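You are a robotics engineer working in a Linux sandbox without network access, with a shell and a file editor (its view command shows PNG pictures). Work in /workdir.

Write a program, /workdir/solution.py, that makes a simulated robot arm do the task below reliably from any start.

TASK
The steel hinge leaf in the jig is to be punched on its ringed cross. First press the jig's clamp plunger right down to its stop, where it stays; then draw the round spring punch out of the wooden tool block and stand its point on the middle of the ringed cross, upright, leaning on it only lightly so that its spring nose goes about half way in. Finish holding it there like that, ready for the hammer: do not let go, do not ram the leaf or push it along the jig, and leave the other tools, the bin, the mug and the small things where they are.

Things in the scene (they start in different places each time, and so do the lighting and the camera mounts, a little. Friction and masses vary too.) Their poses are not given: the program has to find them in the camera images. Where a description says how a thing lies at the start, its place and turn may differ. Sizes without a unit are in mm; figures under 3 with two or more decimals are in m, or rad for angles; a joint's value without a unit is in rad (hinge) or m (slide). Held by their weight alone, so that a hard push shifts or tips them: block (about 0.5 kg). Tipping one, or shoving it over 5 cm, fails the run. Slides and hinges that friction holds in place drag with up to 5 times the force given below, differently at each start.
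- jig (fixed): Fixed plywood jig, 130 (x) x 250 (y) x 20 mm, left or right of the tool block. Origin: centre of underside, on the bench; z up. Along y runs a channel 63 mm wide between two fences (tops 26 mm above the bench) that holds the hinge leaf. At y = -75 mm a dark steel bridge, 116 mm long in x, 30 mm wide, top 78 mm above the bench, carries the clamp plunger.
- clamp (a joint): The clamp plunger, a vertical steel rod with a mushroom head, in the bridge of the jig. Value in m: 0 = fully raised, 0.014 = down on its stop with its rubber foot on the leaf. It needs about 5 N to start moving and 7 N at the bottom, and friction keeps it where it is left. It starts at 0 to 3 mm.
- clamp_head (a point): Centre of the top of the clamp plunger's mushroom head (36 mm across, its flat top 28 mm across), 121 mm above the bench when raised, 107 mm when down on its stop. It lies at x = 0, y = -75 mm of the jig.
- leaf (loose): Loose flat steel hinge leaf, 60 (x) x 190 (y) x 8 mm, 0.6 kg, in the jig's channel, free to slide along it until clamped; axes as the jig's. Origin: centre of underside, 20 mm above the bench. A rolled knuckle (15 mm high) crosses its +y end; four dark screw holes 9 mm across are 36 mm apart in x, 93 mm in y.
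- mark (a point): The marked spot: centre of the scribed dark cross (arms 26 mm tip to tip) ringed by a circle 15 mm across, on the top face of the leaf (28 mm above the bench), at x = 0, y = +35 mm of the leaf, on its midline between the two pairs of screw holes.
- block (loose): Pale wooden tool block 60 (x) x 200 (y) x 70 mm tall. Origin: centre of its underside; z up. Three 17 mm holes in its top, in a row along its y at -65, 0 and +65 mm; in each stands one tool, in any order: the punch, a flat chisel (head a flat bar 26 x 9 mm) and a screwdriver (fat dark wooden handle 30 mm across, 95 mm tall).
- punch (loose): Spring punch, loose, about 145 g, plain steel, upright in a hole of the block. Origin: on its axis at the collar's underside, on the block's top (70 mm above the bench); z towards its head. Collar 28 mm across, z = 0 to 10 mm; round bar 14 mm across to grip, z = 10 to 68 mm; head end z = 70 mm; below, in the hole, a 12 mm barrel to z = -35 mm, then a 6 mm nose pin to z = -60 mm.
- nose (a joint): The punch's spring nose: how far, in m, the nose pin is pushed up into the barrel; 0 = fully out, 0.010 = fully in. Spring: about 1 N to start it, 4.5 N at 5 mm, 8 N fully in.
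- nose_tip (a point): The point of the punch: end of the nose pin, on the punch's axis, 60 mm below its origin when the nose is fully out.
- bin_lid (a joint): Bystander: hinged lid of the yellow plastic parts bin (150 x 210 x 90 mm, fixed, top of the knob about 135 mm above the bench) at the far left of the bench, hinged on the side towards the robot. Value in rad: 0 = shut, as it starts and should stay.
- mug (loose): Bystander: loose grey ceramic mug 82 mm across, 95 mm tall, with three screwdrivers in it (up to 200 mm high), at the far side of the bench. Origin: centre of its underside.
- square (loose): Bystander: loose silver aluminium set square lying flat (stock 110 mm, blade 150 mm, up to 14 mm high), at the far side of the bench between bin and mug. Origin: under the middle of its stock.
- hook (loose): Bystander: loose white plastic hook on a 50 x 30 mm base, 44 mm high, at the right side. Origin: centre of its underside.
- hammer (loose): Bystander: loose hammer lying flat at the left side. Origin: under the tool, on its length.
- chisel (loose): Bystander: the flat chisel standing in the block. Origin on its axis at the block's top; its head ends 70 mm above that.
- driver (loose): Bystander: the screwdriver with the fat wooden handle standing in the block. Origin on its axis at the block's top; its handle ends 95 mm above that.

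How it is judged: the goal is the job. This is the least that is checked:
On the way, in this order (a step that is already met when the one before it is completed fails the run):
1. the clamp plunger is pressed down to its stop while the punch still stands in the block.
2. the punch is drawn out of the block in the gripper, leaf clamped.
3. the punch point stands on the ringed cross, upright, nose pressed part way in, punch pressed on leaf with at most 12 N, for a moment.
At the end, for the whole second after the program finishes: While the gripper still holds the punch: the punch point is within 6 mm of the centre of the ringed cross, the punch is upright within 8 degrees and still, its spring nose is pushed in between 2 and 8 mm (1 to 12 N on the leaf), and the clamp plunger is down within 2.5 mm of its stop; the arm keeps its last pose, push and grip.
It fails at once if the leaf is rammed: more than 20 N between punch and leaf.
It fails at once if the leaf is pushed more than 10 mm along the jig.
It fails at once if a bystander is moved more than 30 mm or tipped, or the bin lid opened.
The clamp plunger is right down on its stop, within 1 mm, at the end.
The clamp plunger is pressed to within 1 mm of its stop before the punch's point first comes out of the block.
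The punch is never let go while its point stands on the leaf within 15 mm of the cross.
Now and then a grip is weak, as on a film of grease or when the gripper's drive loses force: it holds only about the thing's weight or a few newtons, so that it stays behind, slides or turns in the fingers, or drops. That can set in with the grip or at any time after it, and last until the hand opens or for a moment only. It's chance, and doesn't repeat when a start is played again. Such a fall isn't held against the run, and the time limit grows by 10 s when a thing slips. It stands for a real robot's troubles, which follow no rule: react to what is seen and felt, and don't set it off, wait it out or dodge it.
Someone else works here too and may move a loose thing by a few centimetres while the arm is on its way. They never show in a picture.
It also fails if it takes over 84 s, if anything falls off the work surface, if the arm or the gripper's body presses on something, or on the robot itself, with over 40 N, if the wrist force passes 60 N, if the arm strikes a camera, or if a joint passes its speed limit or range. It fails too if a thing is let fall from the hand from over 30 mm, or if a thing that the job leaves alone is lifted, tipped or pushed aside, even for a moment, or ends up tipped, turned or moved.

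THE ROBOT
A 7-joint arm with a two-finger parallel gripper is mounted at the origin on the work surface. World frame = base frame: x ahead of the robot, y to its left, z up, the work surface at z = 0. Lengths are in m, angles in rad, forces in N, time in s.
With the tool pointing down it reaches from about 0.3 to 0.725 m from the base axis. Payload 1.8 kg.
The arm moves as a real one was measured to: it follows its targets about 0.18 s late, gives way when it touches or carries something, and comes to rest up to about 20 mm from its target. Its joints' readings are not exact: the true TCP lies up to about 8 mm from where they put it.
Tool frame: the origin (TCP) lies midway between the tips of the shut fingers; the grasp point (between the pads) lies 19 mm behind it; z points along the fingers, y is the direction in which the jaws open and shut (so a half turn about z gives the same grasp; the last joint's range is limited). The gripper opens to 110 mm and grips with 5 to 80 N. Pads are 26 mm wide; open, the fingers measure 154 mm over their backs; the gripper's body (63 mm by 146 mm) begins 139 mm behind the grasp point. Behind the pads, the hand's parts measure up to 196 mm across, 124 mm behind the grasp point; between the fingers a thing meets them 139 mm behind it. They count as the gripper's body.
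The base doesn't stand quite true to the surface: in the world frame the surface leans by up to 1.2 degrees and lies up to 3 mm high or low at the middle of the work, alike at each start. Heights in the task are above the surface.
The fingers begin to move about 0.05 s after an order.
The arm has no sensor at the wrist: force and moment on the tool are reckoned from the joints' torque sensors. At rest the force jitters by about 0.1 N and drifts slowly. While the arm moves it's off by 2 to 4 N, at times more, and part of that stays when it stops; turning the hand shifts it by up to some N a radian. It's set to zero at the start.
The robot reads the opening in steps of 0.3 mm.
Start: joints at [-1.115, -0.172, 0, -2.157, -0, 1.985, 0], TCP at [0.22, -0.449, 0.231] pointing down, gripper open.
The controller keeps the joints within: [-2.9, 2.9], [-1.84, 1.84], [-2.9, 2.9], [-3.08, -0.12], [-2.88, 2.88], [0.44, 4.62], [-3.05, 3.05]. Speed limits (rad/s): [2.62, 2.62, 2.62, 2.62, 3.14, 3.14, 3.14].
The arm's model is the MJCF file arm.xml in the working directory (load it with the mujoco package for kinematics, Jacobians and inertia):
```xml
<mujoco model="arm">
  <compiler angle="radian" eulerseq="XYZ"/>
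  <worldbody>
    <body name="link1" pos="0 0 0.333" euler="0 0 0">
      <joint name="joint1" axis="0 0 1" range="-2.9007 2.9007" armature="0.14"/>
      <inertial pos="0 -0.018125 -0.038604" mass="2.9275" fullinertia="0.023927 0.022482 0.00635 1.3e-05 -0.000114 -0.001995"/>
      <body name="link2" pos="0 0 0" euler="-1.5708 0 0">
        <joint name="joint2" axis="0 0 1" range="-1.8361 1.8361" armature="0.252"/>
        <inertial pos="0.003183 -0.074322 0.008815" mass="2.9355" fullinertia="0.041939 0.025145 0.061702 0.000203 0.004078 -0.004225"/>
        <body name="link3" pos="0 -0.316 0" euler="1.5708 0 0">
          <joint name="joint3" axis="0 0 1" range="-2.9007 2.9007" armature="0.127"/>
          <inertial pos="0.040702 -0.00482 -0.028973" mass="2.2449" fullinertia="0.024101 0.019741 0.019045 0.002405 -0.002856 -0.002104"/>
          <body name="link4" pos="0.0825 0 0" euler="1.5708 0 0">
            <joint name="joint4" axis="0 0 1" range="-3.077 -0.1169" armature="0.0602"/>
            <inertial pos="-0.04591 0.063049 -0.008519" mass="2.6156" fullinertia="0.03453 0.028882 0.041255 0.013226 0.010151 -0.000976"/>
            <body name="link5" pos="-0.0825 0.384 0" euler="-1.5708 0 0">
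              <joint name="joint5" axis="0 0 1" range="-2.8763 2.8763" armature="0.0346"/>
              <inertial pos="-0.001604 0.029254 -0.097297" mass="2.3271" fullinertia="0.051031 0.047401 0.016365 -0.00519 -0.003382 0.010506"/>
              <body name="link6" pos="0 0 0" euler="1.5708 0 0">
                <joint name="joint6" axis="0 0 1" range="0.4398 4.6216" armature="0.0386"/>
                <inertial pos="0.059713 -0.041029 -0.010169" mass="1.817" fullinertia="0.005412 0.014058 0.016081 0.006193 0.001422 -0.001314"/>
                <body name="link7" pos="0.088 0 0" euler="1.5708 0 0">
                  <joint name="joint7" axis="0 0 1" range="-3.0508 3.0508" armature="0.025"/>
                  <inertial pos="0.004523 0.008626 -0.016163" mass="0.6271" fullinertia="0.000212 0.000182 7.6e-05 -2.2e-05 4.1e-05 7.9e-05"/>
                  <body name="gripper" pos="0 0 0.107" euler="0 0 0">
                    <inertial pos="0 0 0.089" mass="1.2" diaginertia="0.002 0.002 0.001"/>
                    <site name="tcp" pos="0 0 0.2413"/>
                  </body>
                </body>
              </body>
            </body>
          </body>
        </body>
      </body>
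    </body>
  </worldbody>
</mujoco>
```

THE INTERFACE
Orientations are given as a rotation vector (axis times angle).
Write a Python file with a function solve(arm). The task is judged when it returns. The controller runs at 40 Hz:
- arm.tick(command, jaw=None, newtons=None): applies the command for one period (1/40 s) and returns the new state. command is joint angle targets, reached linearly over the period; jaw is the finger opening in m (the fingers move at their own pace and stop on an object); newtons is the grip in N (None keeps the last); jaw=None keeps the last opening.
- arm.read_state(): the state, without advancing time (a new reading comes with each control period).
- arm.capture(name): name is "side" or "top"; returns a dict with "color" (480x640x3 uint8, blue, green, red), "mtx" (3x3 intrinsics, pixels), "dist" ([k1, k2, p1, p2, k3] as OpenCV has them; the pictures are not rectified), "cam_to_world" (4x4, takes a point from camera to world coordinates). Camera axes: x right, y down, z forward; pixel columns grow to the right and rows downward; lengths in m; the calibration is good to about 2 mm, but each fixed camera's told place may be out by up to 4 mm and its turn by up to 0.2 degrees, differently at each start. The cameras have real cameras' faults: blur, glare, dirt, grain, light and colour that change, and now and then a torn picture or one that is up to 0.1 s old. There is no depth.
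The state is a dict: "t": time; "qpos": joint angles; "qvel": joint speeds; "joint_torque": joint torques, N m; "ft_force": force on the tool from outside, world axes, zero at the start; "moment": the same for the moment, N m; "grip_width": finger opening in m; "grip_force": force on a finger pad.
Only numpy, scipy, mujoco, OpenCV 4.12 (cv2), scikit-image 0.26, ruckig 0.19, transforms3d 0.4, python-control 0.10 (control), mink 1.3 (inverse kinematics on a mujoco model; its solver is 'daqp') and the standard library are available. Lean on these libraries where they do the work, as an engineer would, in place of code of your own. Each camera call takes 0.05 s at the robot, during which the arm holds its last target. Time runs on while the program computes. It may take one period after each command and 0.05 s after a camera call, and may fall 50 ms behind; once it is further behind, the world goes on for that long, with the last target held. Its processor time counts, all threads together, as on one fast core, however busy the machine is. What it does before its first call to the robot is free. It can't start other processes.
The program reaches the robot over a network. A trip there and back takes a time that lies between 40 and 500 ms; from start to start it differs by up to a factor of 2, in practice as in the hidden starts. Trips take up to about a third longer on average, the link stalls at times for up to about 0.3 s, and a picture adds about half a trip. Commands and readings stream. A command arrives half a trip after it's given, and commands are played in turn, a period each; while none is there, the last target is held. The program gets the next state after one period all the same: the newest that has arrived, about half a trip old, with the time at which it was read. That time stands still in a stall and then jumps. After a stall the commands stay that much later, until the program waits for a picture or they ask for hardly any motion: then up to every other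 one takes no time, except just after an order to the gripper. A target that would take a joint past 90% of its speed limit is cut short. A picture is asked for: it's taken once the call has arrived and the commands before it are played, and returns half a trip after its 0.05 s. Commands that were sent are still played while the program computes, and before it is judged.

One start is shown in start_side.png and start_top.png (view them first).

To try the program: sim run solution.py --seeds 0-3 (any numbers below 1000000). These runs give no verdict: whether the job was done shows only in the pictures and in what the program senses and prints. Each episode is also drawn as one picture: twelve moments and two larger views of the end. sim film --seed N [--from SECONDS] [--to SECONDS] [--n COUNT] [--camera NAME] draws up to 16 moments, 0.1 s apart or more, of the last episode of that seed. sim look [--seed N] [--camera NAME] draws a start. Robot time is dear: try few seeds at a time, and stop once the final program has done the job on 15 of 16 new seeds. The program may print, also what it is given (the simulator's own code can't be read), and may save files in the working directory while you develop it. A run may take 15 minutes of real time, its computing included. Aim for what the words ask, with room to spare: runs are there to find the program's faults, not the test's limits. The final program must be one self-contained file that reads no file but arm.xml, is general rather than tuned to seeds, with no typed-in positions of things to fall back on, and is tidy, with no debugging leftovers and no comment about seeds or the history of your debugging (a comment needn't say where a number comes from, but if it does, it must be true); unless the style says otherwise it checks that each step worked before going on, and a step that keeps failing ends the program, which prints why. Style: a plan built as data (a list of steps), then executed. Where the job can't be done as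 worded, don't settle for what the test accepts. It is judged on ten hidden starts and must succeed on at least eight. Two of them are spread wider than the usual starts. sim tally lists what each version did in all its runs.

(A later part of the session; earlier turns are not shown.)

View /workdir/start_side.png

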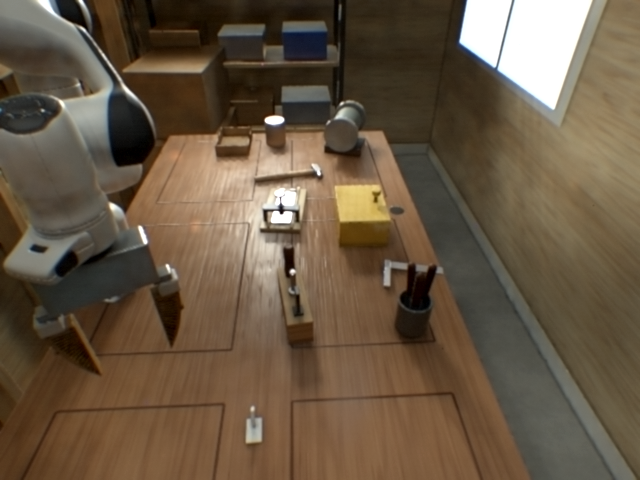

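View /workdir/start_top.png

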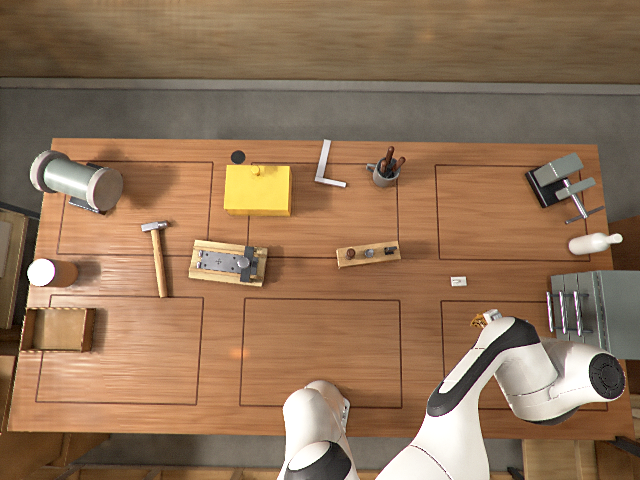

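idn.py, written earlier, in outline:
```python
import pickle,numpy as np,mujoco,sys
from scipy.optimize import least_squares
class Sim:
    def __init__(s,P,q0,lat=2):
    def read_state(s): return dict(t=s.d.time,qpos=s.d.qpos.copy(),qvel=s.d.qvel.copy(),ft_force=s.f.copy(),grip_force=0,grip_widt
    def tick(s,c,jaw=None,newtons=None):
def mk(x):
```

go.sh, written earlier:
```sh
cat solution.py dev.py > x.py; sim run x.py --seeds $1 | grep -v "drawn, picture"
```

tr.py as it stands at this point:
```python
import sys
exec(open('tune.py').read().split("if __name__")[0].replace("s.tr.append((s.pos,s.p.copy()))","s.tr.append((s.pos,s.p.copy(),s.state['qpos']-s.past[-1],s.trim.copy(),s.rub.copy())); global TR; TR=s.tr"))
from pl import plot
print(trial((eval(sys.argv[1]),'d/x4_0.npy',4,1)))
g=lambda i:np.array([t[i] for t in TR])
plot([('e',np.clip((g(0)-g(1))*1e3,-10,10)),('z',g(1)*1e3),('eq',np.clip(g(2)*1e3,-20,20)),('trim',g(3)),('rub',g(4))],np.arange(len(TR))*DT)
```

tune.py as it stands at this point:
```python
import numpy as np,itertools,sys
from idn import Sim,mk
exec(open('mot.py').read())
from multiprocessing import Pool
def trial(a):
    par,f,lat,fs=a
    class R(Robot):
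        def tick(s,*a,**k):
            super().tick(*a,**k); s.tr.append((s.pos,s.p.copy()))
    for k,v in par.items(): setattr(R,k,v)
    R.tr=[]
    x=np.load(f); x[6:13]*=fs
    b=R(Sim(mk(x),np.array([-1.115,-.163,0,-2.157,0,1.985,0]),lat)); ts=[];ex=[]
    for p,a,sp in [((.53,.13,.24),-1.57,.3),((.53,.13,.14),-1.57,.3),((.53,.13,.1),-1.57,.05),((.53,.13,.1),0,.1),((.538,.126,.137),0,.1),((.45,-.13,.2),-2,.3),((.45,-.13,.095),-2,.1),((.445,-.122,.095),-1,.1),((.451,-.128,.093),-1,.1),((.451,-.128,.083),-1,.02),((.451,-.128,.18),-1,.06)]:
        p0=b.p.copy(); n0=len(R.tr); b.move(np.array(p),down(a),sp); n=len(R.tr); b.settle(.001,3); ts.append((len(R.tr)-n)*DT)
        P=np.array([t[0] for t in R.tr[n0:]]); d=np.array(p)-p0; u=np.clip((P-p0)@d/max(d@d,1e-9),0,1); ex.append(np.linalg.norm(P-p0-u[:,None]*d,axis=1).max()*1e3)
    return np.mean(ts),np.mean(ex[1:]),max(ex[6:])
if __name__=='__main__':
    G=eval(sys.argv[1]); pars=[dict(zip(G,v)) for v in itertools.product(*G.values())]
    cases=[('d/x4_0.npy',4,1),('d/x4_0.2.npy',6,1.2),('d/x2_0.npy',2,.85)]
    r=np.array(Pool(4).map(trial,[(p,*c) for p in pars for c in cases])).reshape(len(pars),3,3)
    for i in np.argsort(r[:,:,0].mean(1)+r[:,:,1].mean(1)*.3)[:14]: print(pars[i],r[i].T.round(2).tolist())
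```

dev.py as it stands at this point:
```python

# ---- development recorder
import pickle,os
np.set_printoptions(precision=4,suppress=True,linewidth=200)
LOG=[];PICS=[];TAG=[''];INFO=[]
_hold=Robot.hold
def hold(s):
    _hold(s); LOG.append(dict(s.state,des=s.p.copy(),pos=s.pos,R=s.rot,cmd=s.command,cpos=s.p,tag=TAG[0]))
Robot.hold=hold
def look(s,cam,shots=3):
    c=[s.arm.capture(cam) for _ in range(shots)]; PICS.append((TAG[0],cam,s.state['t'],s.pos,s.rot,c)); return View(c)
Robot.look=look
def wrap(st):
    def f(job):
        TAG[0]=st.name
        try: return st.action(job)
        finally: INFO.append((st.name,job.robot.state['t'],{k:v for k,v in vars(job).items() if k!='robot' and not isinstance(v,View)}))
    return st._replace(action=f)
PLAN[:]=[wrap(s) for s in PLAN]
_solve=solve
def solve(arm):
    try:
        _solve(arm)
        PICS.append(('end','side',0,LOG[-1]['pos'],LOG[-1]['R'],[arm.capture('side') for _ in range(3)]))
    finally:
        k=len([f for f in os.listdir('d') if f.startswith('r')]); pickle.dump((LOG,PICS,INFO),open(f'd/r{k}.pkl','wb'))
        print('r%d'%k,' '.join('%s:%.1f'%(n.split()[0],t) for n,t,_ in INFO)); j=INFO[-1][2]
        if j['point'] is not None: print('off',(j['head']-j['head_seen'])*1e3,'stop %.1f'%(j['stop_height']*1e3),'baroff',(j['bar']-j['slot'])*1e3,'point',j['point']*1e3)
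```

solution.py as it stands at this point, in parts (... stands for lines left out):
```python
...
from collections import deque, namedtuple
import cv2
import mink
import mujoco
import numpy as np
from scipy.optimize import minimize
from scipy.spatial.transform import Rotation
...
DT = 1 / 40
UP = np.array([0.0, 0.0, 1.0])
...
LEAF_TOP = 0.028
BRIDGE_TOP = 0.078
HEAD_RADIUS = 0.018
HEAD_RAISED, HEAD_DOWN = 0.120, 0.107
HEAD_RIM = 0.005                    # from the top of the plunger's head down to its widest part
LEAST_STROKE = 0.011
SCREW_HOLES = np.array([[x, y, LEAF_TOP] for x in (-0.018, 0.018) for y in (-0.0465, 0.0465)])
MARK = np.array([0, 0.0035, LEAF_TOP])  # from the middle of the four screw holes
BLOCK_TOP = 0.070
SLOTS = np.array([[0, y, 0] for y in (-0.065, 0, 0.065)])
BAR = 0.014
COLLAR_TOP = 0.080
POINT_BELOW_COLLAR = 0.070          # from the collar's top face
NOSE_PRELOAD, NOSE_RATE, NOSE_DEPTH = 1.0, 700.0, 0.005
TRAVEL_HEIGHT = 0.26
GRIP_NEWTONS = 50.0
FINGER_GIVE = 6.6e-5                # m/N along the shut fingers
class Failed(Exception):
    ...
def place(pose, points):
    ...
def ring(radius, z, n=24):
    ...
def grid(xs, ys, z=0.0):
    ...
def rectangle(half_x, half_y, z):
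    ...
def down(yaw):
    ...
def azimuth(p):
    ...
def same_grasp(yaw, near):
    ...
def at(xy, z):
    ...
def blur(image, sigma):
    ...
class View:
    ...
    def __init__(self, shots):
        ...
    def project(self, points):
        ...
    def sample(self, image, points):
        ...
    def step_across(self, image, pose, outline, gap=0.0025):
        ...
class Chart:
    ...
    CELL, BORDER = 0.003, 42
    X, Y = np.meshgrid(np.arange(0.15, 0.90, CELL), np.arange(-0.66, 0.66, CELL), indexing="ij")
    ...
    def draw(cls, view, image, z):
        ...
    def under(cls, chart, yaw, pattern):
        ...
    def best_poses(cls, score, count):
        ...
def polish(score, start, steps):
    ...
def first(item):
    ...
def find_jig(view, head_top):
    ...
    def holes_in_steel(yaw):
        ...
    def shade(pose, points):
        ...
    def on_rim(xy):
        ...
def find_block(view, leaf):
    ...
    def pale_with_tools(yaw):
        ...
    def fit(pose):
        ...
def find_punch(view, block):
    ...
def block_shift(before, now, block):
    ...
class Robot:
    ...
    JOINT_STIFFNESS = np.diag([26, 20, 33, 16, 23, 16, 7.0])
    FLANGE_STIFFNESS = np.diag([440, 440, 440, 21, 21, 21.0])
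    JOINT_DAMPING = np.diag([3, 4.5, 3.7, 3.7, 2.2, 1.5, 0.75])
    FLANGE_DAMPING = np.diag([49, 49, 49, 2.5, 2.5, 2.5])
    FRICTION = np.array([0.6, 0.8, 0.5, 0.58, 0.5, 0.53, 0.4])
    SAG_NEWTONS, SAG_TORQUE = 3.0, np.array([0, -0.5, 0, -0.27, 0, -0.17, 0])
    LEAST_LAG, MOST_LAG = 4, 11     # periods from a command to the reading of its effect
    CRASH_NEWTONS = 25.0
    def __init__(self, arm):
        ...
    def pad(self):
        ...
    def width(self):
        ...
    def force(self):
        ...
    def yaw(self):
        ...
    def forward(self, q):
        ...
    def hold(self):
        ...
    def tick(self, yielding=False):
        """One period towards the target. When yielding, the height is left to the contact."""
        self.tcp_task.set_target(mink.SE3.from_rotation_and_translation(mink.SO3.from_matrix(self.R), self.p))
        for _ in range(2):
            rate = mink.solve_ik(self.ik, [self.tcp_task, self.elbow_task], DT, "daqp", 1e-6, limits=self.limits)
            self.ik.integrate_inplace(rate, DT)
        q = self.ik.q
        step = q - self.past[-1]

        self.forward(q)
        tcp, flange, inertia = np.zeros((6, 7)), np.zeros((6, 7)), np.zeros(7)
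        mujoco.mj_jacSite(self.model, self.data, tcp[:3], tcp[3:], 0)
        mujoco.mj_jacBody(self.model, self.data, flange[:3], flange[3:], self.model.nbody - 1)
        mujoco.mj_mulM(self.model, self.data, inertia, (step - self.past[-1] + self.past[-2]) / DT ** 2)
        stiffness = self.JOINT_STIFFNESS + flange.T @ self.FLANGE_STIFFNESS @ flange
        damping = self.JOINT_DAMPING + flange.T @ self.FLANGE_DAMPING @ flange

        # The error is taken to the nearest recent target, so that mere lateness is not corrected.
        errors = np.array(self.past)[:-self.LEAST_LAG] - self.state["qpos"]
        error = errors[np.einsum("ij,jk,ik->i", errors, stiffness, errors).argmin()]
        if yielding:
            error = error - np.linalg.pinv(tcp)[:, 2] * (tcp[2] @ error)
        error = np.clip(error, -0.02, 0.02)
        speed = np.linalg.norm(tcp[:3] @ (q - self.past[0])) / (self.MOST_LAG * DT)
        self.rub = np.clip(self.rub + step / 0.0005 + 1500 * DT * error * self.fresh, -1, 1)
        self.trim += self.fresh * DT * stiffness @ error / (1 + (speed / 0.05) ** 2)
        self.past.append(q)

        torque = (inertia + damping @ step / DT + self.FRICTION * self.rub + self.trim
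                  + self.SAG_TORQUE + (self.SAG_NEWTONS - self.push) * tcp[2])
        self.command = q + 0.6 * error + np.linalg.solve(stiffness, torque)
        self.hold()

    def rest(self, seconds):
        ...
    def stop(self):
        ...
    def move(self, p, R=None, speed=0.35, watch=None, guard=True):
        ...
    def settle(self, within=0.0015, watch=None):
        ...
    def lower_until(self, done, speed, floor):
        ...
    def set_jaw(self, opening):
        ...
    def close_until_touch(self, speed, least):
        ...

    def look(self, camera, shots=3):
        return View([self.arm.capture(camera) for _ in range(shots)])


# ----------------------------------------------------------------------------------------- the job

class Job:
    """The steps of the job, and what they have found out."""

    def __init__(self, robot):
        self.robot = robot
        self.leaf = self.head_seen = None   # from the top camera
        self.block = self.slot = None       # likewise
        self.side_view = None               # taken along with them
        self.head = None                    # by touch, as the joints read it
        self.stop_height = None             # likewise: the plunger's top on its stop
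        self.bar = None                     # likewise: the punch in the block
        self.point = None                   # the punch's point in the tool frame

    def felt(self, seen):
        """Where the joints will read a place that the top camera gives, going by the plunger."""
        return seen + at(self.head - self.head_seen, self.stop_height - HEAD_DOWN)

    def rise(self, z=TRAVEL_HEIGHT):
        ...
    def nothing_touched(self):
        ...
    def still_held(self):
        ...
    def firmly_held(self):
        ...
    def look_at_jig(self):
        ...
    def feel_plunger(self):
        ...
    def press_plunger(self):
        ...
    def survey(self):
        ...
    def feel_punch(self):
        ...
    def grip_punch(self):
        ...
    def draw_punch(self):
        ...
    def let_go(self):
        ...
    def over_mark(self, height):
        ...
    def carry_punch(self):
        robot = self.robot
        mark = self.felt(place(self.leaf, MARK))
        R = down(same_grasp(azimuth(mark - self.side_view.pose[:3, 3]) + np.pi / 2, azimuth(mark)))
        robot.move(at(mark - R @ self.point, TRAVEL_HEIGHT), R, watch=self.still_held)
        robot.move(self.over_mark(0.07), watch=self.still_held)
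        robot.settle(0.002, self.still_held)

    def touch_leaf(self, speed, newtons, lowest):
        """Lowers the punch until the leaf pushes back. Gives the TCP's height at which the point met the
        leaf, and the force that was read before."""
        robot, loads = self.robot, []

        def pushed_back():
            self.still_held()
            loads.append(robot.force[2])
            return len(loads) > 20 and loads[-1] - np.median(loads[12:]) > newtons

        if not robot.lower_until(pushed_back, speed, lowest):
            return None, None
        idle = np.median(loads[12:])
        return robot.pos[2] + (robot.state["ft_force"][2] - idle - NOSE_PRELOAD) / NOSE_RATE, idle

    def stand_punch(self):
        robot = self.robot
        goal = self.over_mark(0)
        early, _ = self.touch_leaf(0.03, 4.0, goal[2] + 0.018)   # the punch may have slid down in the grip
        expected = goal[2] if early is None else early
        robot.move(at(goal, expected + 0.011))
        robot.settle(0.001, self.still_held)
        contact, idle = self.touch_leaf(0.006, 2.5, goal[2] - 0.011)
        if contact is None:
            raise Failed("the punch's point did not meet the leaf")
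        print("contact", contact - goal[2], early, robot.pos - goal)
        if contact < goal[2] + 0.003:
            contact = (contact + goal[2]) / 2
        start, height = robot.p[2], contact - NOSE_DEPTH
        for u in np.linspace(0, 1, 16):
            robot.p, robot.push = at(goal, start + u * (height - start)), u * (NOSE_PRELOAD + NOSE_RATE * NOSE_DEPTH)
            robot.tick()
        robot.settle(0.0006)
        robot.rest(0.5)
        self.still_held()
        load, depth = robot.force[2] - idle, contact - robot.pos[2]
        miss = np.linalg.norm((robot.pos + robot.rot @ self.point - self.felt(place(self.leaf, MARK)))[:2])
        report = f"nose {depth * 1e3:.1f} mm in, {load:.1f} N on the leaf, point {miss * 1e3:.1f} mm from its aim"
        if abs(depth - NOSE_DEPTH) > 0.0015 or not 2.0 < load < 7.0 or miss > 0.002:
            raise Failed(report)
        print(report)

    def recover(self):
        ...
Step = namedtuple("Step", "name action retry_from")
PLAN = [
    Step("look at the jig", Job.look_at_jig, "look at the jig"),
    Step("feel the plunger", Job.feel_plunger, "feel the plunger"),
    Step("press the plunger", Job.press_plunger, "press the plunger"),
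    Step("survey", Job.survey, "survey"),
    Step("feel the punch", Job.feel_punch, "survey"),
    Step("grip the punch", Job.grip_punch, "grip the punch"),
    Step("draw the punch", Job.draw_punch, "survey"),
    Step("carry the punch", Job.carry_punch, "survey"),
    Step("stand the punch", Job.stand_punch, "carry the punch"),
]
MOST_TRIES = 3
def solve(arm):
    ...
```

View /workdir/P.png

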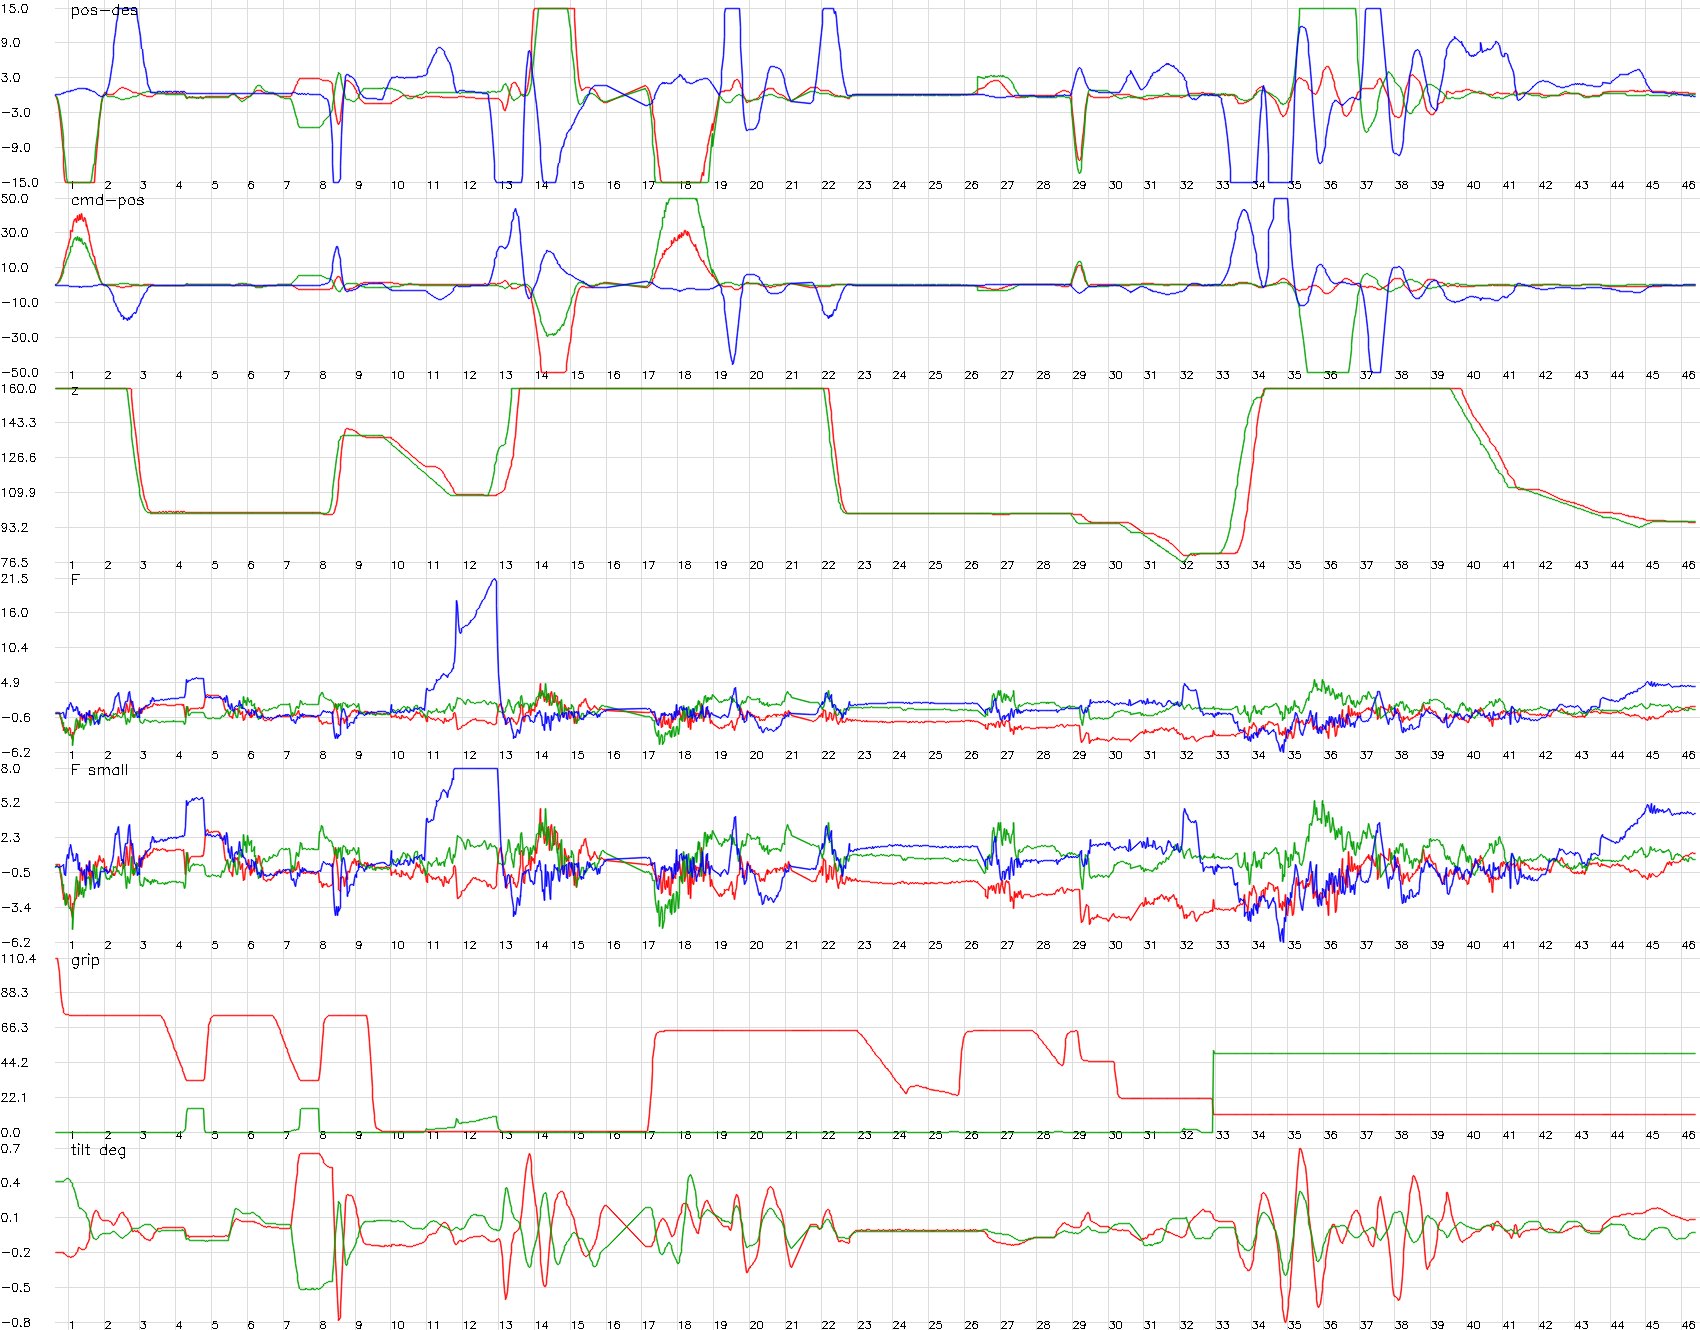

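```bash
cd /workdir; cat > tune2.py <<'E'
import numpy as np,itertools,sys
from idn import Sim,mk
from multiprocessing import Pool
src=open('solution.py').read()
def trial(a):
    par,f,lat,fs=a
    s=src.replace('0.6 * error','%g * error'%par['KP']).replace('1500 * DT','%g * DT'%par['RE']).replace('= 4, 11','= 4, %d'%par['LAG']).replace('self.fresh * DT * stiffness','%g*DT*stiffness'%par['KI']).replace('self.FRICTION * self.rub','%g*self.FRICTION * self.rub'%par['FF'])
    G={}; exec(s,G); tr=[]
    class R(G['Robot']):
        def hold(s): super().hold(); tr.append(s.pos)
    x=np.load(f); x[6:13]*=fs
    b=R(Sim(mk(x),np.array([-1.115,-.163,0,-2.157,0,1.985,0]),lat)); ts=[];ex=[]
    for p,a,sp in [((.53,.13,.24),-1.57,.3),((.53,.13,.14),-1.57,.3),((.53,.13,.1),-1.57,.05),((.53,.13,.1),0,.1),((.538,.126,.137),0,.1),((.45,-.13,.2),-2,.3),((.45,-.13,.095),-2,.1),((.445,-.122,.095),-1,.1),((.451,-.128,.093),-1,.1),((.451,-.128,.083),-1,.02),((.451,-.128,.18),-1,.06)]:
        p0=b.p.copy(); n0=len(tr); b.move(np.array(p),G['down'](a),sp); n=len(tr); b.settle(.001); ts.append((len(tr)-n)/40)
        P=np.array(tr[n0:]); d=np.array(p)-p0; u=np.clip((P-p0)@d/max(d@d,1e-9),0,1); ex.append(np.linalg.norm(P-p0-u[:,None]*d,axis=1).max()*1e3)
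    return np.mean(ts),np.mean(ex[1:])
if __name__=='__main__':
    G=dict(KP=[0,.3,.6],RE=[500,1500],LAG=[11,18],KI=[.6,1],FF=[.85,1]); pars=[dict(zip(G,v)) for v in itertools.product(*G.values())]
    cases=[('d/x4_0.npy',4,1),('d/x4_0.2.npy',7,1.15),('d/x4_0.npy',12,1),('d/x4_0.npy',8,.85)]
    r=np.array(Pool(4).map(trial,[(p,*c) for p in pars for c in cases])).reshape(len(pars),4,2)
    o=np.argsort(r[:,:,0].mean(1)+r[:,:,1].mean(1)*.3)
    for i in list(o[:10])+[pars.index(dict(KP=.6,RE=1500,LAG=11,KI=1,FF=1))]: print(pars[i],r[i].T.round(2).tolist())
E
export OMP_NUM_THREADS=1 OPENBLAS_NUM_THREADS=1; python tune2.py; ls pics
```

```bash
cd /workdir; cat > endv.py <<'E'
import pickle,sys,numpy as np,cv2
from solution import *
R=[]
for k in sys.argv[1:]:
    L,P,I=pickle.load(open(f'd/r{k}.pkl','rb')); p=P[-1]; v=View(p[5]); u=v.project(p[3]).astype(int)
    im=cv2.resize(np.median([c['color'] for c in p[5]],0).astype('u1')[u[1]-25:u[1]+55,u[0]-28:u[0]+28],None,fx=5,fy=5,interpolation=cv2.INTER_CUBIC); cv2.putText(im,k,(5,20),0,.7,(0,255,0))
    S=[l for l in L if l['tag'].startswith('stand')]; j=I[-1][2]; g=np.full((200,280,3),255,'u1')
    if S:
      z0=j['stop_height']-.079+j['point'][2]
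      for f in range(-2,9,2): cv2.line(g,(0,150-f*15),(280,150-f*15),(220,)*3)
      for f in range(-10,11,5): cv2.line(g,(140+f*12,0),(140+f*12,200),(220,)*3)
      cv2.polylines(g,[np.array([[140-(l['pos'][2]-z0)*12e3,150-l['ft_force'][2]*15] for l in S],'i4')],False,(0,0,255),1,cv2.LINE_AA)
    R.append(np.vstack([im,g]))
while len(R)>6 and len(R)%6: R.append(R[0]*0)
cv2.imwrite('T.png',np.vstack([np.hstack(R[i:i+6]) for i in range(0,len(R),6)]))
E
python endv.py 0 1
```

View /workdir/T.png

```text
{'KP': 0.6, 'RE': 1500, 'LAG': 18, 'KI': 0.6, 'FF': 1} [[0.27, 0.52, 0.52, 0.49], [0.94, 1.38, 1.06, 1.13]]
{'KP': 0.3, 'RE': 1500, 'LAG': 18, 'KI': 0.6, 'FF': 1} [[0.31, 0.81, 0.43, 0.4], [0.96, 1.54, 1.04, 1.11]]
{'KP': 0.6, 'RE': 1500, 'LAG': 18, 'KI': 1, 'FF': 1} [[0.28, 0.56, 0.53, 0.54], [0.98, 1.49, 1.16, 1.31]]
{'KP': 0.3, 'RE': 1500, 'LAG': 18, 'KI': 1, 'FF': 1} [[0.3, 0.73, 0.49, 0.44], [1.06, 1.57, 1.12, 1.08]]
{'KP': 0.3, 'RE': 500, 'LAG': 18, 'KI': 0.6, 'FF': 1} [[0.34, 0.75, 0.5, 0.44], [1.02, 1.5, 1.08, 1.27]]
{'KP': 0.6, 'RE': 500, 'LAG': 18, 'KI': 0.6, 'FF': 1} [[0.29, 0.6, 0.61, 0.5], [1.02, 1.4, 1.19, 1.37]]
{'KP': 0.6, 'RE': 500, 'LAG': 18, 'KI': 1, 'FF': 1} [[0.32, 0.56, 0.62, 0.57], [1.05, 1.47, 1.22, 1.53]]
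{'KP': 0.3, 'RE': 500, 'LAG': 18, 'KI': 1, 'FF': 1} [[0.39, 0.73, 0.54, 0.66], [1.11, 1.55, 1.13, 1.48]]
{'KP': 0.6, 'RE': 1500, 'LAG': 18, 'KI': 1, 'FF': 0.85} [[0.38, 0.84, 0.71, 0.31], [1.27, 2.11, 1.5, 1.02]]
{'KP': 0.6, 'RE': 1500, 'LAG': 18, 'KI': 0.6, 'FF': 0.85} [[0.41, 0.96, 0.62, 0.31], [1.24, 2.03, 1.49, 0.98]]
{'KP': 0.6, 'RE': 1500, 'LAG': 11, 'KI': 1, 'FF': 1} [[0.26, 0.45, 1.28, 0.54], [1.0, 1.43, 5.04, 1.22]]
film_16_1.png
film_16_2.png
film_18_1.png
film_18_2.png
film_20_1.png
film_20_2.png
look_1.png
```

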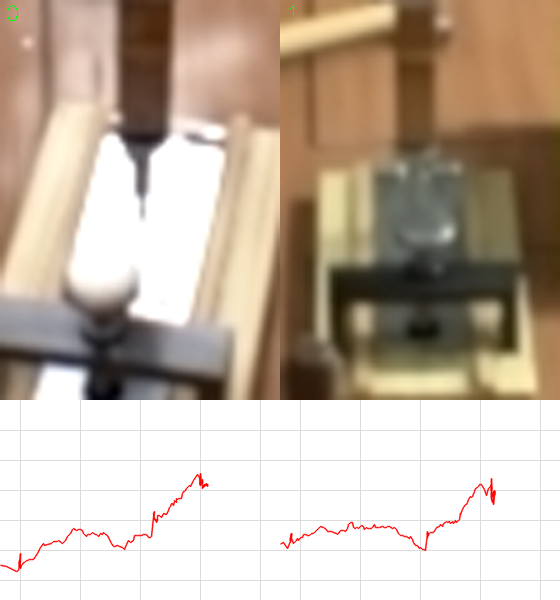

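```bash
cd /workdir; python - <<'E'
s=open('solution.py').read()
s=s.replace("= 4, 11 ","= 4, 18 ").replace("0.6 * error","0.5 * error").replace("self.fresh * DT * stiffness","self.fresh * 0.7 * DT * stiffness")
a=s.index("    def touch_leaf"); b=s.index("    def stand_punch")
s=s[:a]+'''    def touch_leaf(self, speed, newtons, lowest):
        """Lowers the punch until the leaf pushes back: the heights and forces on the way, or None."""
        robot, trace = self.robot, []

        def pushed_back():
            self.still_held()
            trace.append((robot.pos[2], robot.state["ft_force"][2]))
            return len(trace) > 20 and robot.force[2] - np.median(np.array(trace)[12:, 1]) > newtons

        return np.array(trace[12:]).T if robot.lower_until(pushed_back, speed, lowest) else None

'''+s[b:]
s=s.replace('''        early, _ = self.touch_leaf(0.03, 4.0, goal[2] + 0.018)   # the punch may have slid down in the grip
        expected = goal[2] if early is None else early
''','''        early = self.touch_leaf(0.03, 4.0, goal[2] + 0.018)   # the punch may have slid down in the grip
        expected = goal[2] if early is None else robot.pos[2] + NOSE_DEPTH
''').replace('''        contact, idle = self.touch_leaf(0.006, 2.5, goal[2] - 0.011)
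        if contact is None:
            raise Failed("the punch's point did not meet the leaf")
        print("contact", contact - goal[2], early, robot.pos - goal)
        if contact < goal[2] + 0.003:
            contact = (contact + goal[2]) / 2
''','''        trace = self.touch_leaf(0.006, 2.5, goal[2] - 0.011)
        if trace is None:
            raise Failed("the punch's point did not meet the leaf")
        contact, idle = nose_contact(*trace)
        print("contact", contact - goal[2], early is None, robot.pos - goal)
''')
s=s.replace('''class Job:
''','''def nose_contact(heights, forces):
    """The height at which the spring nose met the leaf, and the force read just before.

    The reading wanders as the arm moves, so it is its changes that are matched: to the jump of the
    spring's preload and the ramp that follows.
    """
    levels = np.arange(heights[0], heights.min(), -0.0003)
    read = np.interp(-levels, -np.minimum.accumulate(heights), forces)
    depths = levels[:-1, None] - levels
    spring = np.where(depths > 0, NOSE_PRELOAD + NOSE_RATE * depths, 0)
    rest = read - spring
    best = np.square(rest[:, 2:] - rest[:, :-2]).sum(1).argmin()
    return levels[best], read[max(best - 3, 0):best + 1].mean()


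class Job:
''')
open('solution.py','w').write(s)
E
time sh go.sh 3-10; python endv.py 2 3 4 5 6 7 8 9
```

View /workdir/T.png

```text
seed 3: ran (46.28 s, 0.49 s of it while the program computed)
  peaks (forces smoothed over 0.04 s; joint_speed as a share of its limit): {'wrist_N': 13.48, 'joint_speed': 0.81}
  printed:
    contact -0.0032893485259497535 True [ 0.0002  0.0004 -0.0039]
    nose 5.0 mm in, 4.3 N on the leaf, point 0.4 mm from its aim
    The punch stands on the cross.
    r3 look:0.0 feel:8.9 press:13.3 survey:16.3 feel:27.5 grip:31.0 draw:33.0 carry:36.3 stand:44.6
    off [5.9604 3.2545] stop 108.1 baroff [ 5.7002 -1.3042] point [ 0.1357 -0.     71.3641]
seed 4: ran (48.76 s, 0.46 s of it while the program computed)
  peaks (forces smoothed over 0.04 s; joint_speed as a share of its limit): {'wrist_N': 22.68, 'joint_speed': 0.72}
  printed:
    contact -0.00129783800522551 True [ 0.0005 -0.0003 -0.0042]
    nose 5.4 mm in, 5.5 N on the leaf, point 0.1 mm from its aim
    The punch stands on the cross.
    r4 look:0.0 feel:8.5 press:14.4 survey:17.8 feel:29.6 grip:33.6 draw:35.6 carry:39.2 stand:47.0
    off [ 7.257  -5.1565] stop 110.4 baroff [9.9448 3.5203] point [ 0.6818  0.     71.1197]
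seed 5: ran (66.84 s, 0.63 s of it while the program computed)
  peaks (forces smoothed over 0.04 s; joint_speed as a share of its limit): {'wrist_N': 13.22, 'joint_speed': 0.78}
  printed:
    contact -0.00034503267148627836 True [ 0.0004  0.0001 -0.0016]
    44.3 s, stand the punch: nose 6.0 mm in, 1.3 N on the leaf, point 0.3 mm from its aim
    53.0 s, stand the punch: the punch's point did not meet the leaf
    contact -0.001362951810383678 True [ 0.001   0.0001 -0.005 ]
    nose 5.1 mm in, 3.9 N on the leaf, point 0.6 mm from its aim
    The punch stands on the cross.
    r5 look:0.0 feel:9.1 press:13.5 survey:15.8 feel:27.3 grip:30.8 draw:32.8 carry:36.5 stand:44.3 carry:47.1 stand:53.0 carry:56.5 stand:65.0
    off [ 5.4798 -0.1052] stop 108.3 baroff [ 6.473  -3.5537] point [ 0.6569  0.     71.1458]
seed 6: ran (47.03 s, 0.56 s of it while the program computed)
  peaks (forces smoothed over 0.04 s; joint_speed as a share of its limit): {'wrist_N': 12.78, 'joint_speed': 0.71}
  printed:
    contact -0.0009612042970860157 True [ 0.0006 -0.     -0.0034]
    nose 6.2 mm in, 6.1 N on the leaf, point 0.3 mm from its aim
    The punch stands on the cross.
    r2 look:0.0 feel:8.8 press:13.7 survey:16.2 feel:27.7 grip:32.2 draw:34.3 carry:37.8 stand:45.3
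    off [ 3.5121 -4.8418] stop 110.5 baroff [12.0709  1.0656] point [ 0.0678  0.     71.1758]
seed 7: ran (47.13 s, 0.47 s of it while the program computed)
  peaks (forces smoothed over 0.04 s; joint_speed as a share of its limit): {'wrist_N': 17.96, 'joint_speed': 0.69}
  printed:
    contact -0.00013121489594868085 True [ 0.0002 -0.     -0.0041]
    nose 5.3 mm in, 3.4 N on the leaf, point 0.1 mm from its aim
    The punch stands on the cross.
    r6 look:0.0 feel:9.1 press:14.7 survey:17.4 feel:29.1 grip:32.1 draw:34.1 carry:37.0 stand:45.4
    off [8.8308 2.1488] stop 107.6 baroff [ 9.6256 -6.1273] point [-0.6353 -0.     70.9651]
seed 8: ran (47.64 s, 0.46 s of it while the program computed)
  peaks (forces smoothed over 0.04 s; joint_speed as a share of its limit): {'wrist_N': 20.02, 'joint_speed': 0.66}
  printed:
    contact -0.0007119244420780158 True [ 0.0007  0.0001 -0.003 ]
    nose 5.9 mm in, 4.5 N on the leaf, point 0.5 mm from its aim
    The punch stands on the cross.
    r7 look:0.0 feel:8.7 press:13.7 survey:16.3 feel:28.4 grip:33.0 draw:34.9 carry:38.7 stand:45.9
    off [ 6.2704 -2.7151] stop 109.9 baroff [8.0919 4.9682] point [-0.0463  0.     70.2783]
seed 9: ran (48.25 s, 0.55 s of it while the program computed)
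  peaks (forces smoothed over 0.04 s; joint_speed as a share of its limit): {'wrist_N': 12.04, 'joint_speed': 0.69}
  printed:
    contact 0.00016300922313471078 True [ 0.0007 -0.     -0.0047]
    nose 5.6 mm in, 3.3 N on the leaf, point 0.6 mm from its aim
    The punch stands on the cross.
    r8 look:0.0 feel:8.8 press:13.2 survey:15.6 feel:27.9 grip:32.1 draw:34.1 carry:37.4 stand:46.5
    off [ 2.5241 -2.4052] stop 106.9 baroff [ 4.2543 -8.3545] point [-0.236  -0.     70.6672]
seed 10: ran (50.4 s, 0.33 s of it while the program computed)
  peaks (forces smoothed over 0.04 s; joint_speed as a share of its limit): {'wrist_N': 17.71, 'joint_speed': 0.69}
  printed:
    contact -0.0006856467301071811 True [ 0.0007 -0.0001 -0.0045]
    nose 5.2 mm in, 3.9 N on the leaf, point 0.7 mm from its aim
    The punch stands on the cross.
    r9 look:0.0 feel:8.7 press:14.8 survey:17.3 feel:29.1 grip:35.0 draw:37.0 carry:41.5 stand:48.7
    off [ 9.0149 -6.3773] stop 108.7 baroff [8.2248 2.0584] point [-0.3679 -0.     70.3769]
8 run

real	4m48.873s
user	0m0.039s
sys	0m0.016s
```

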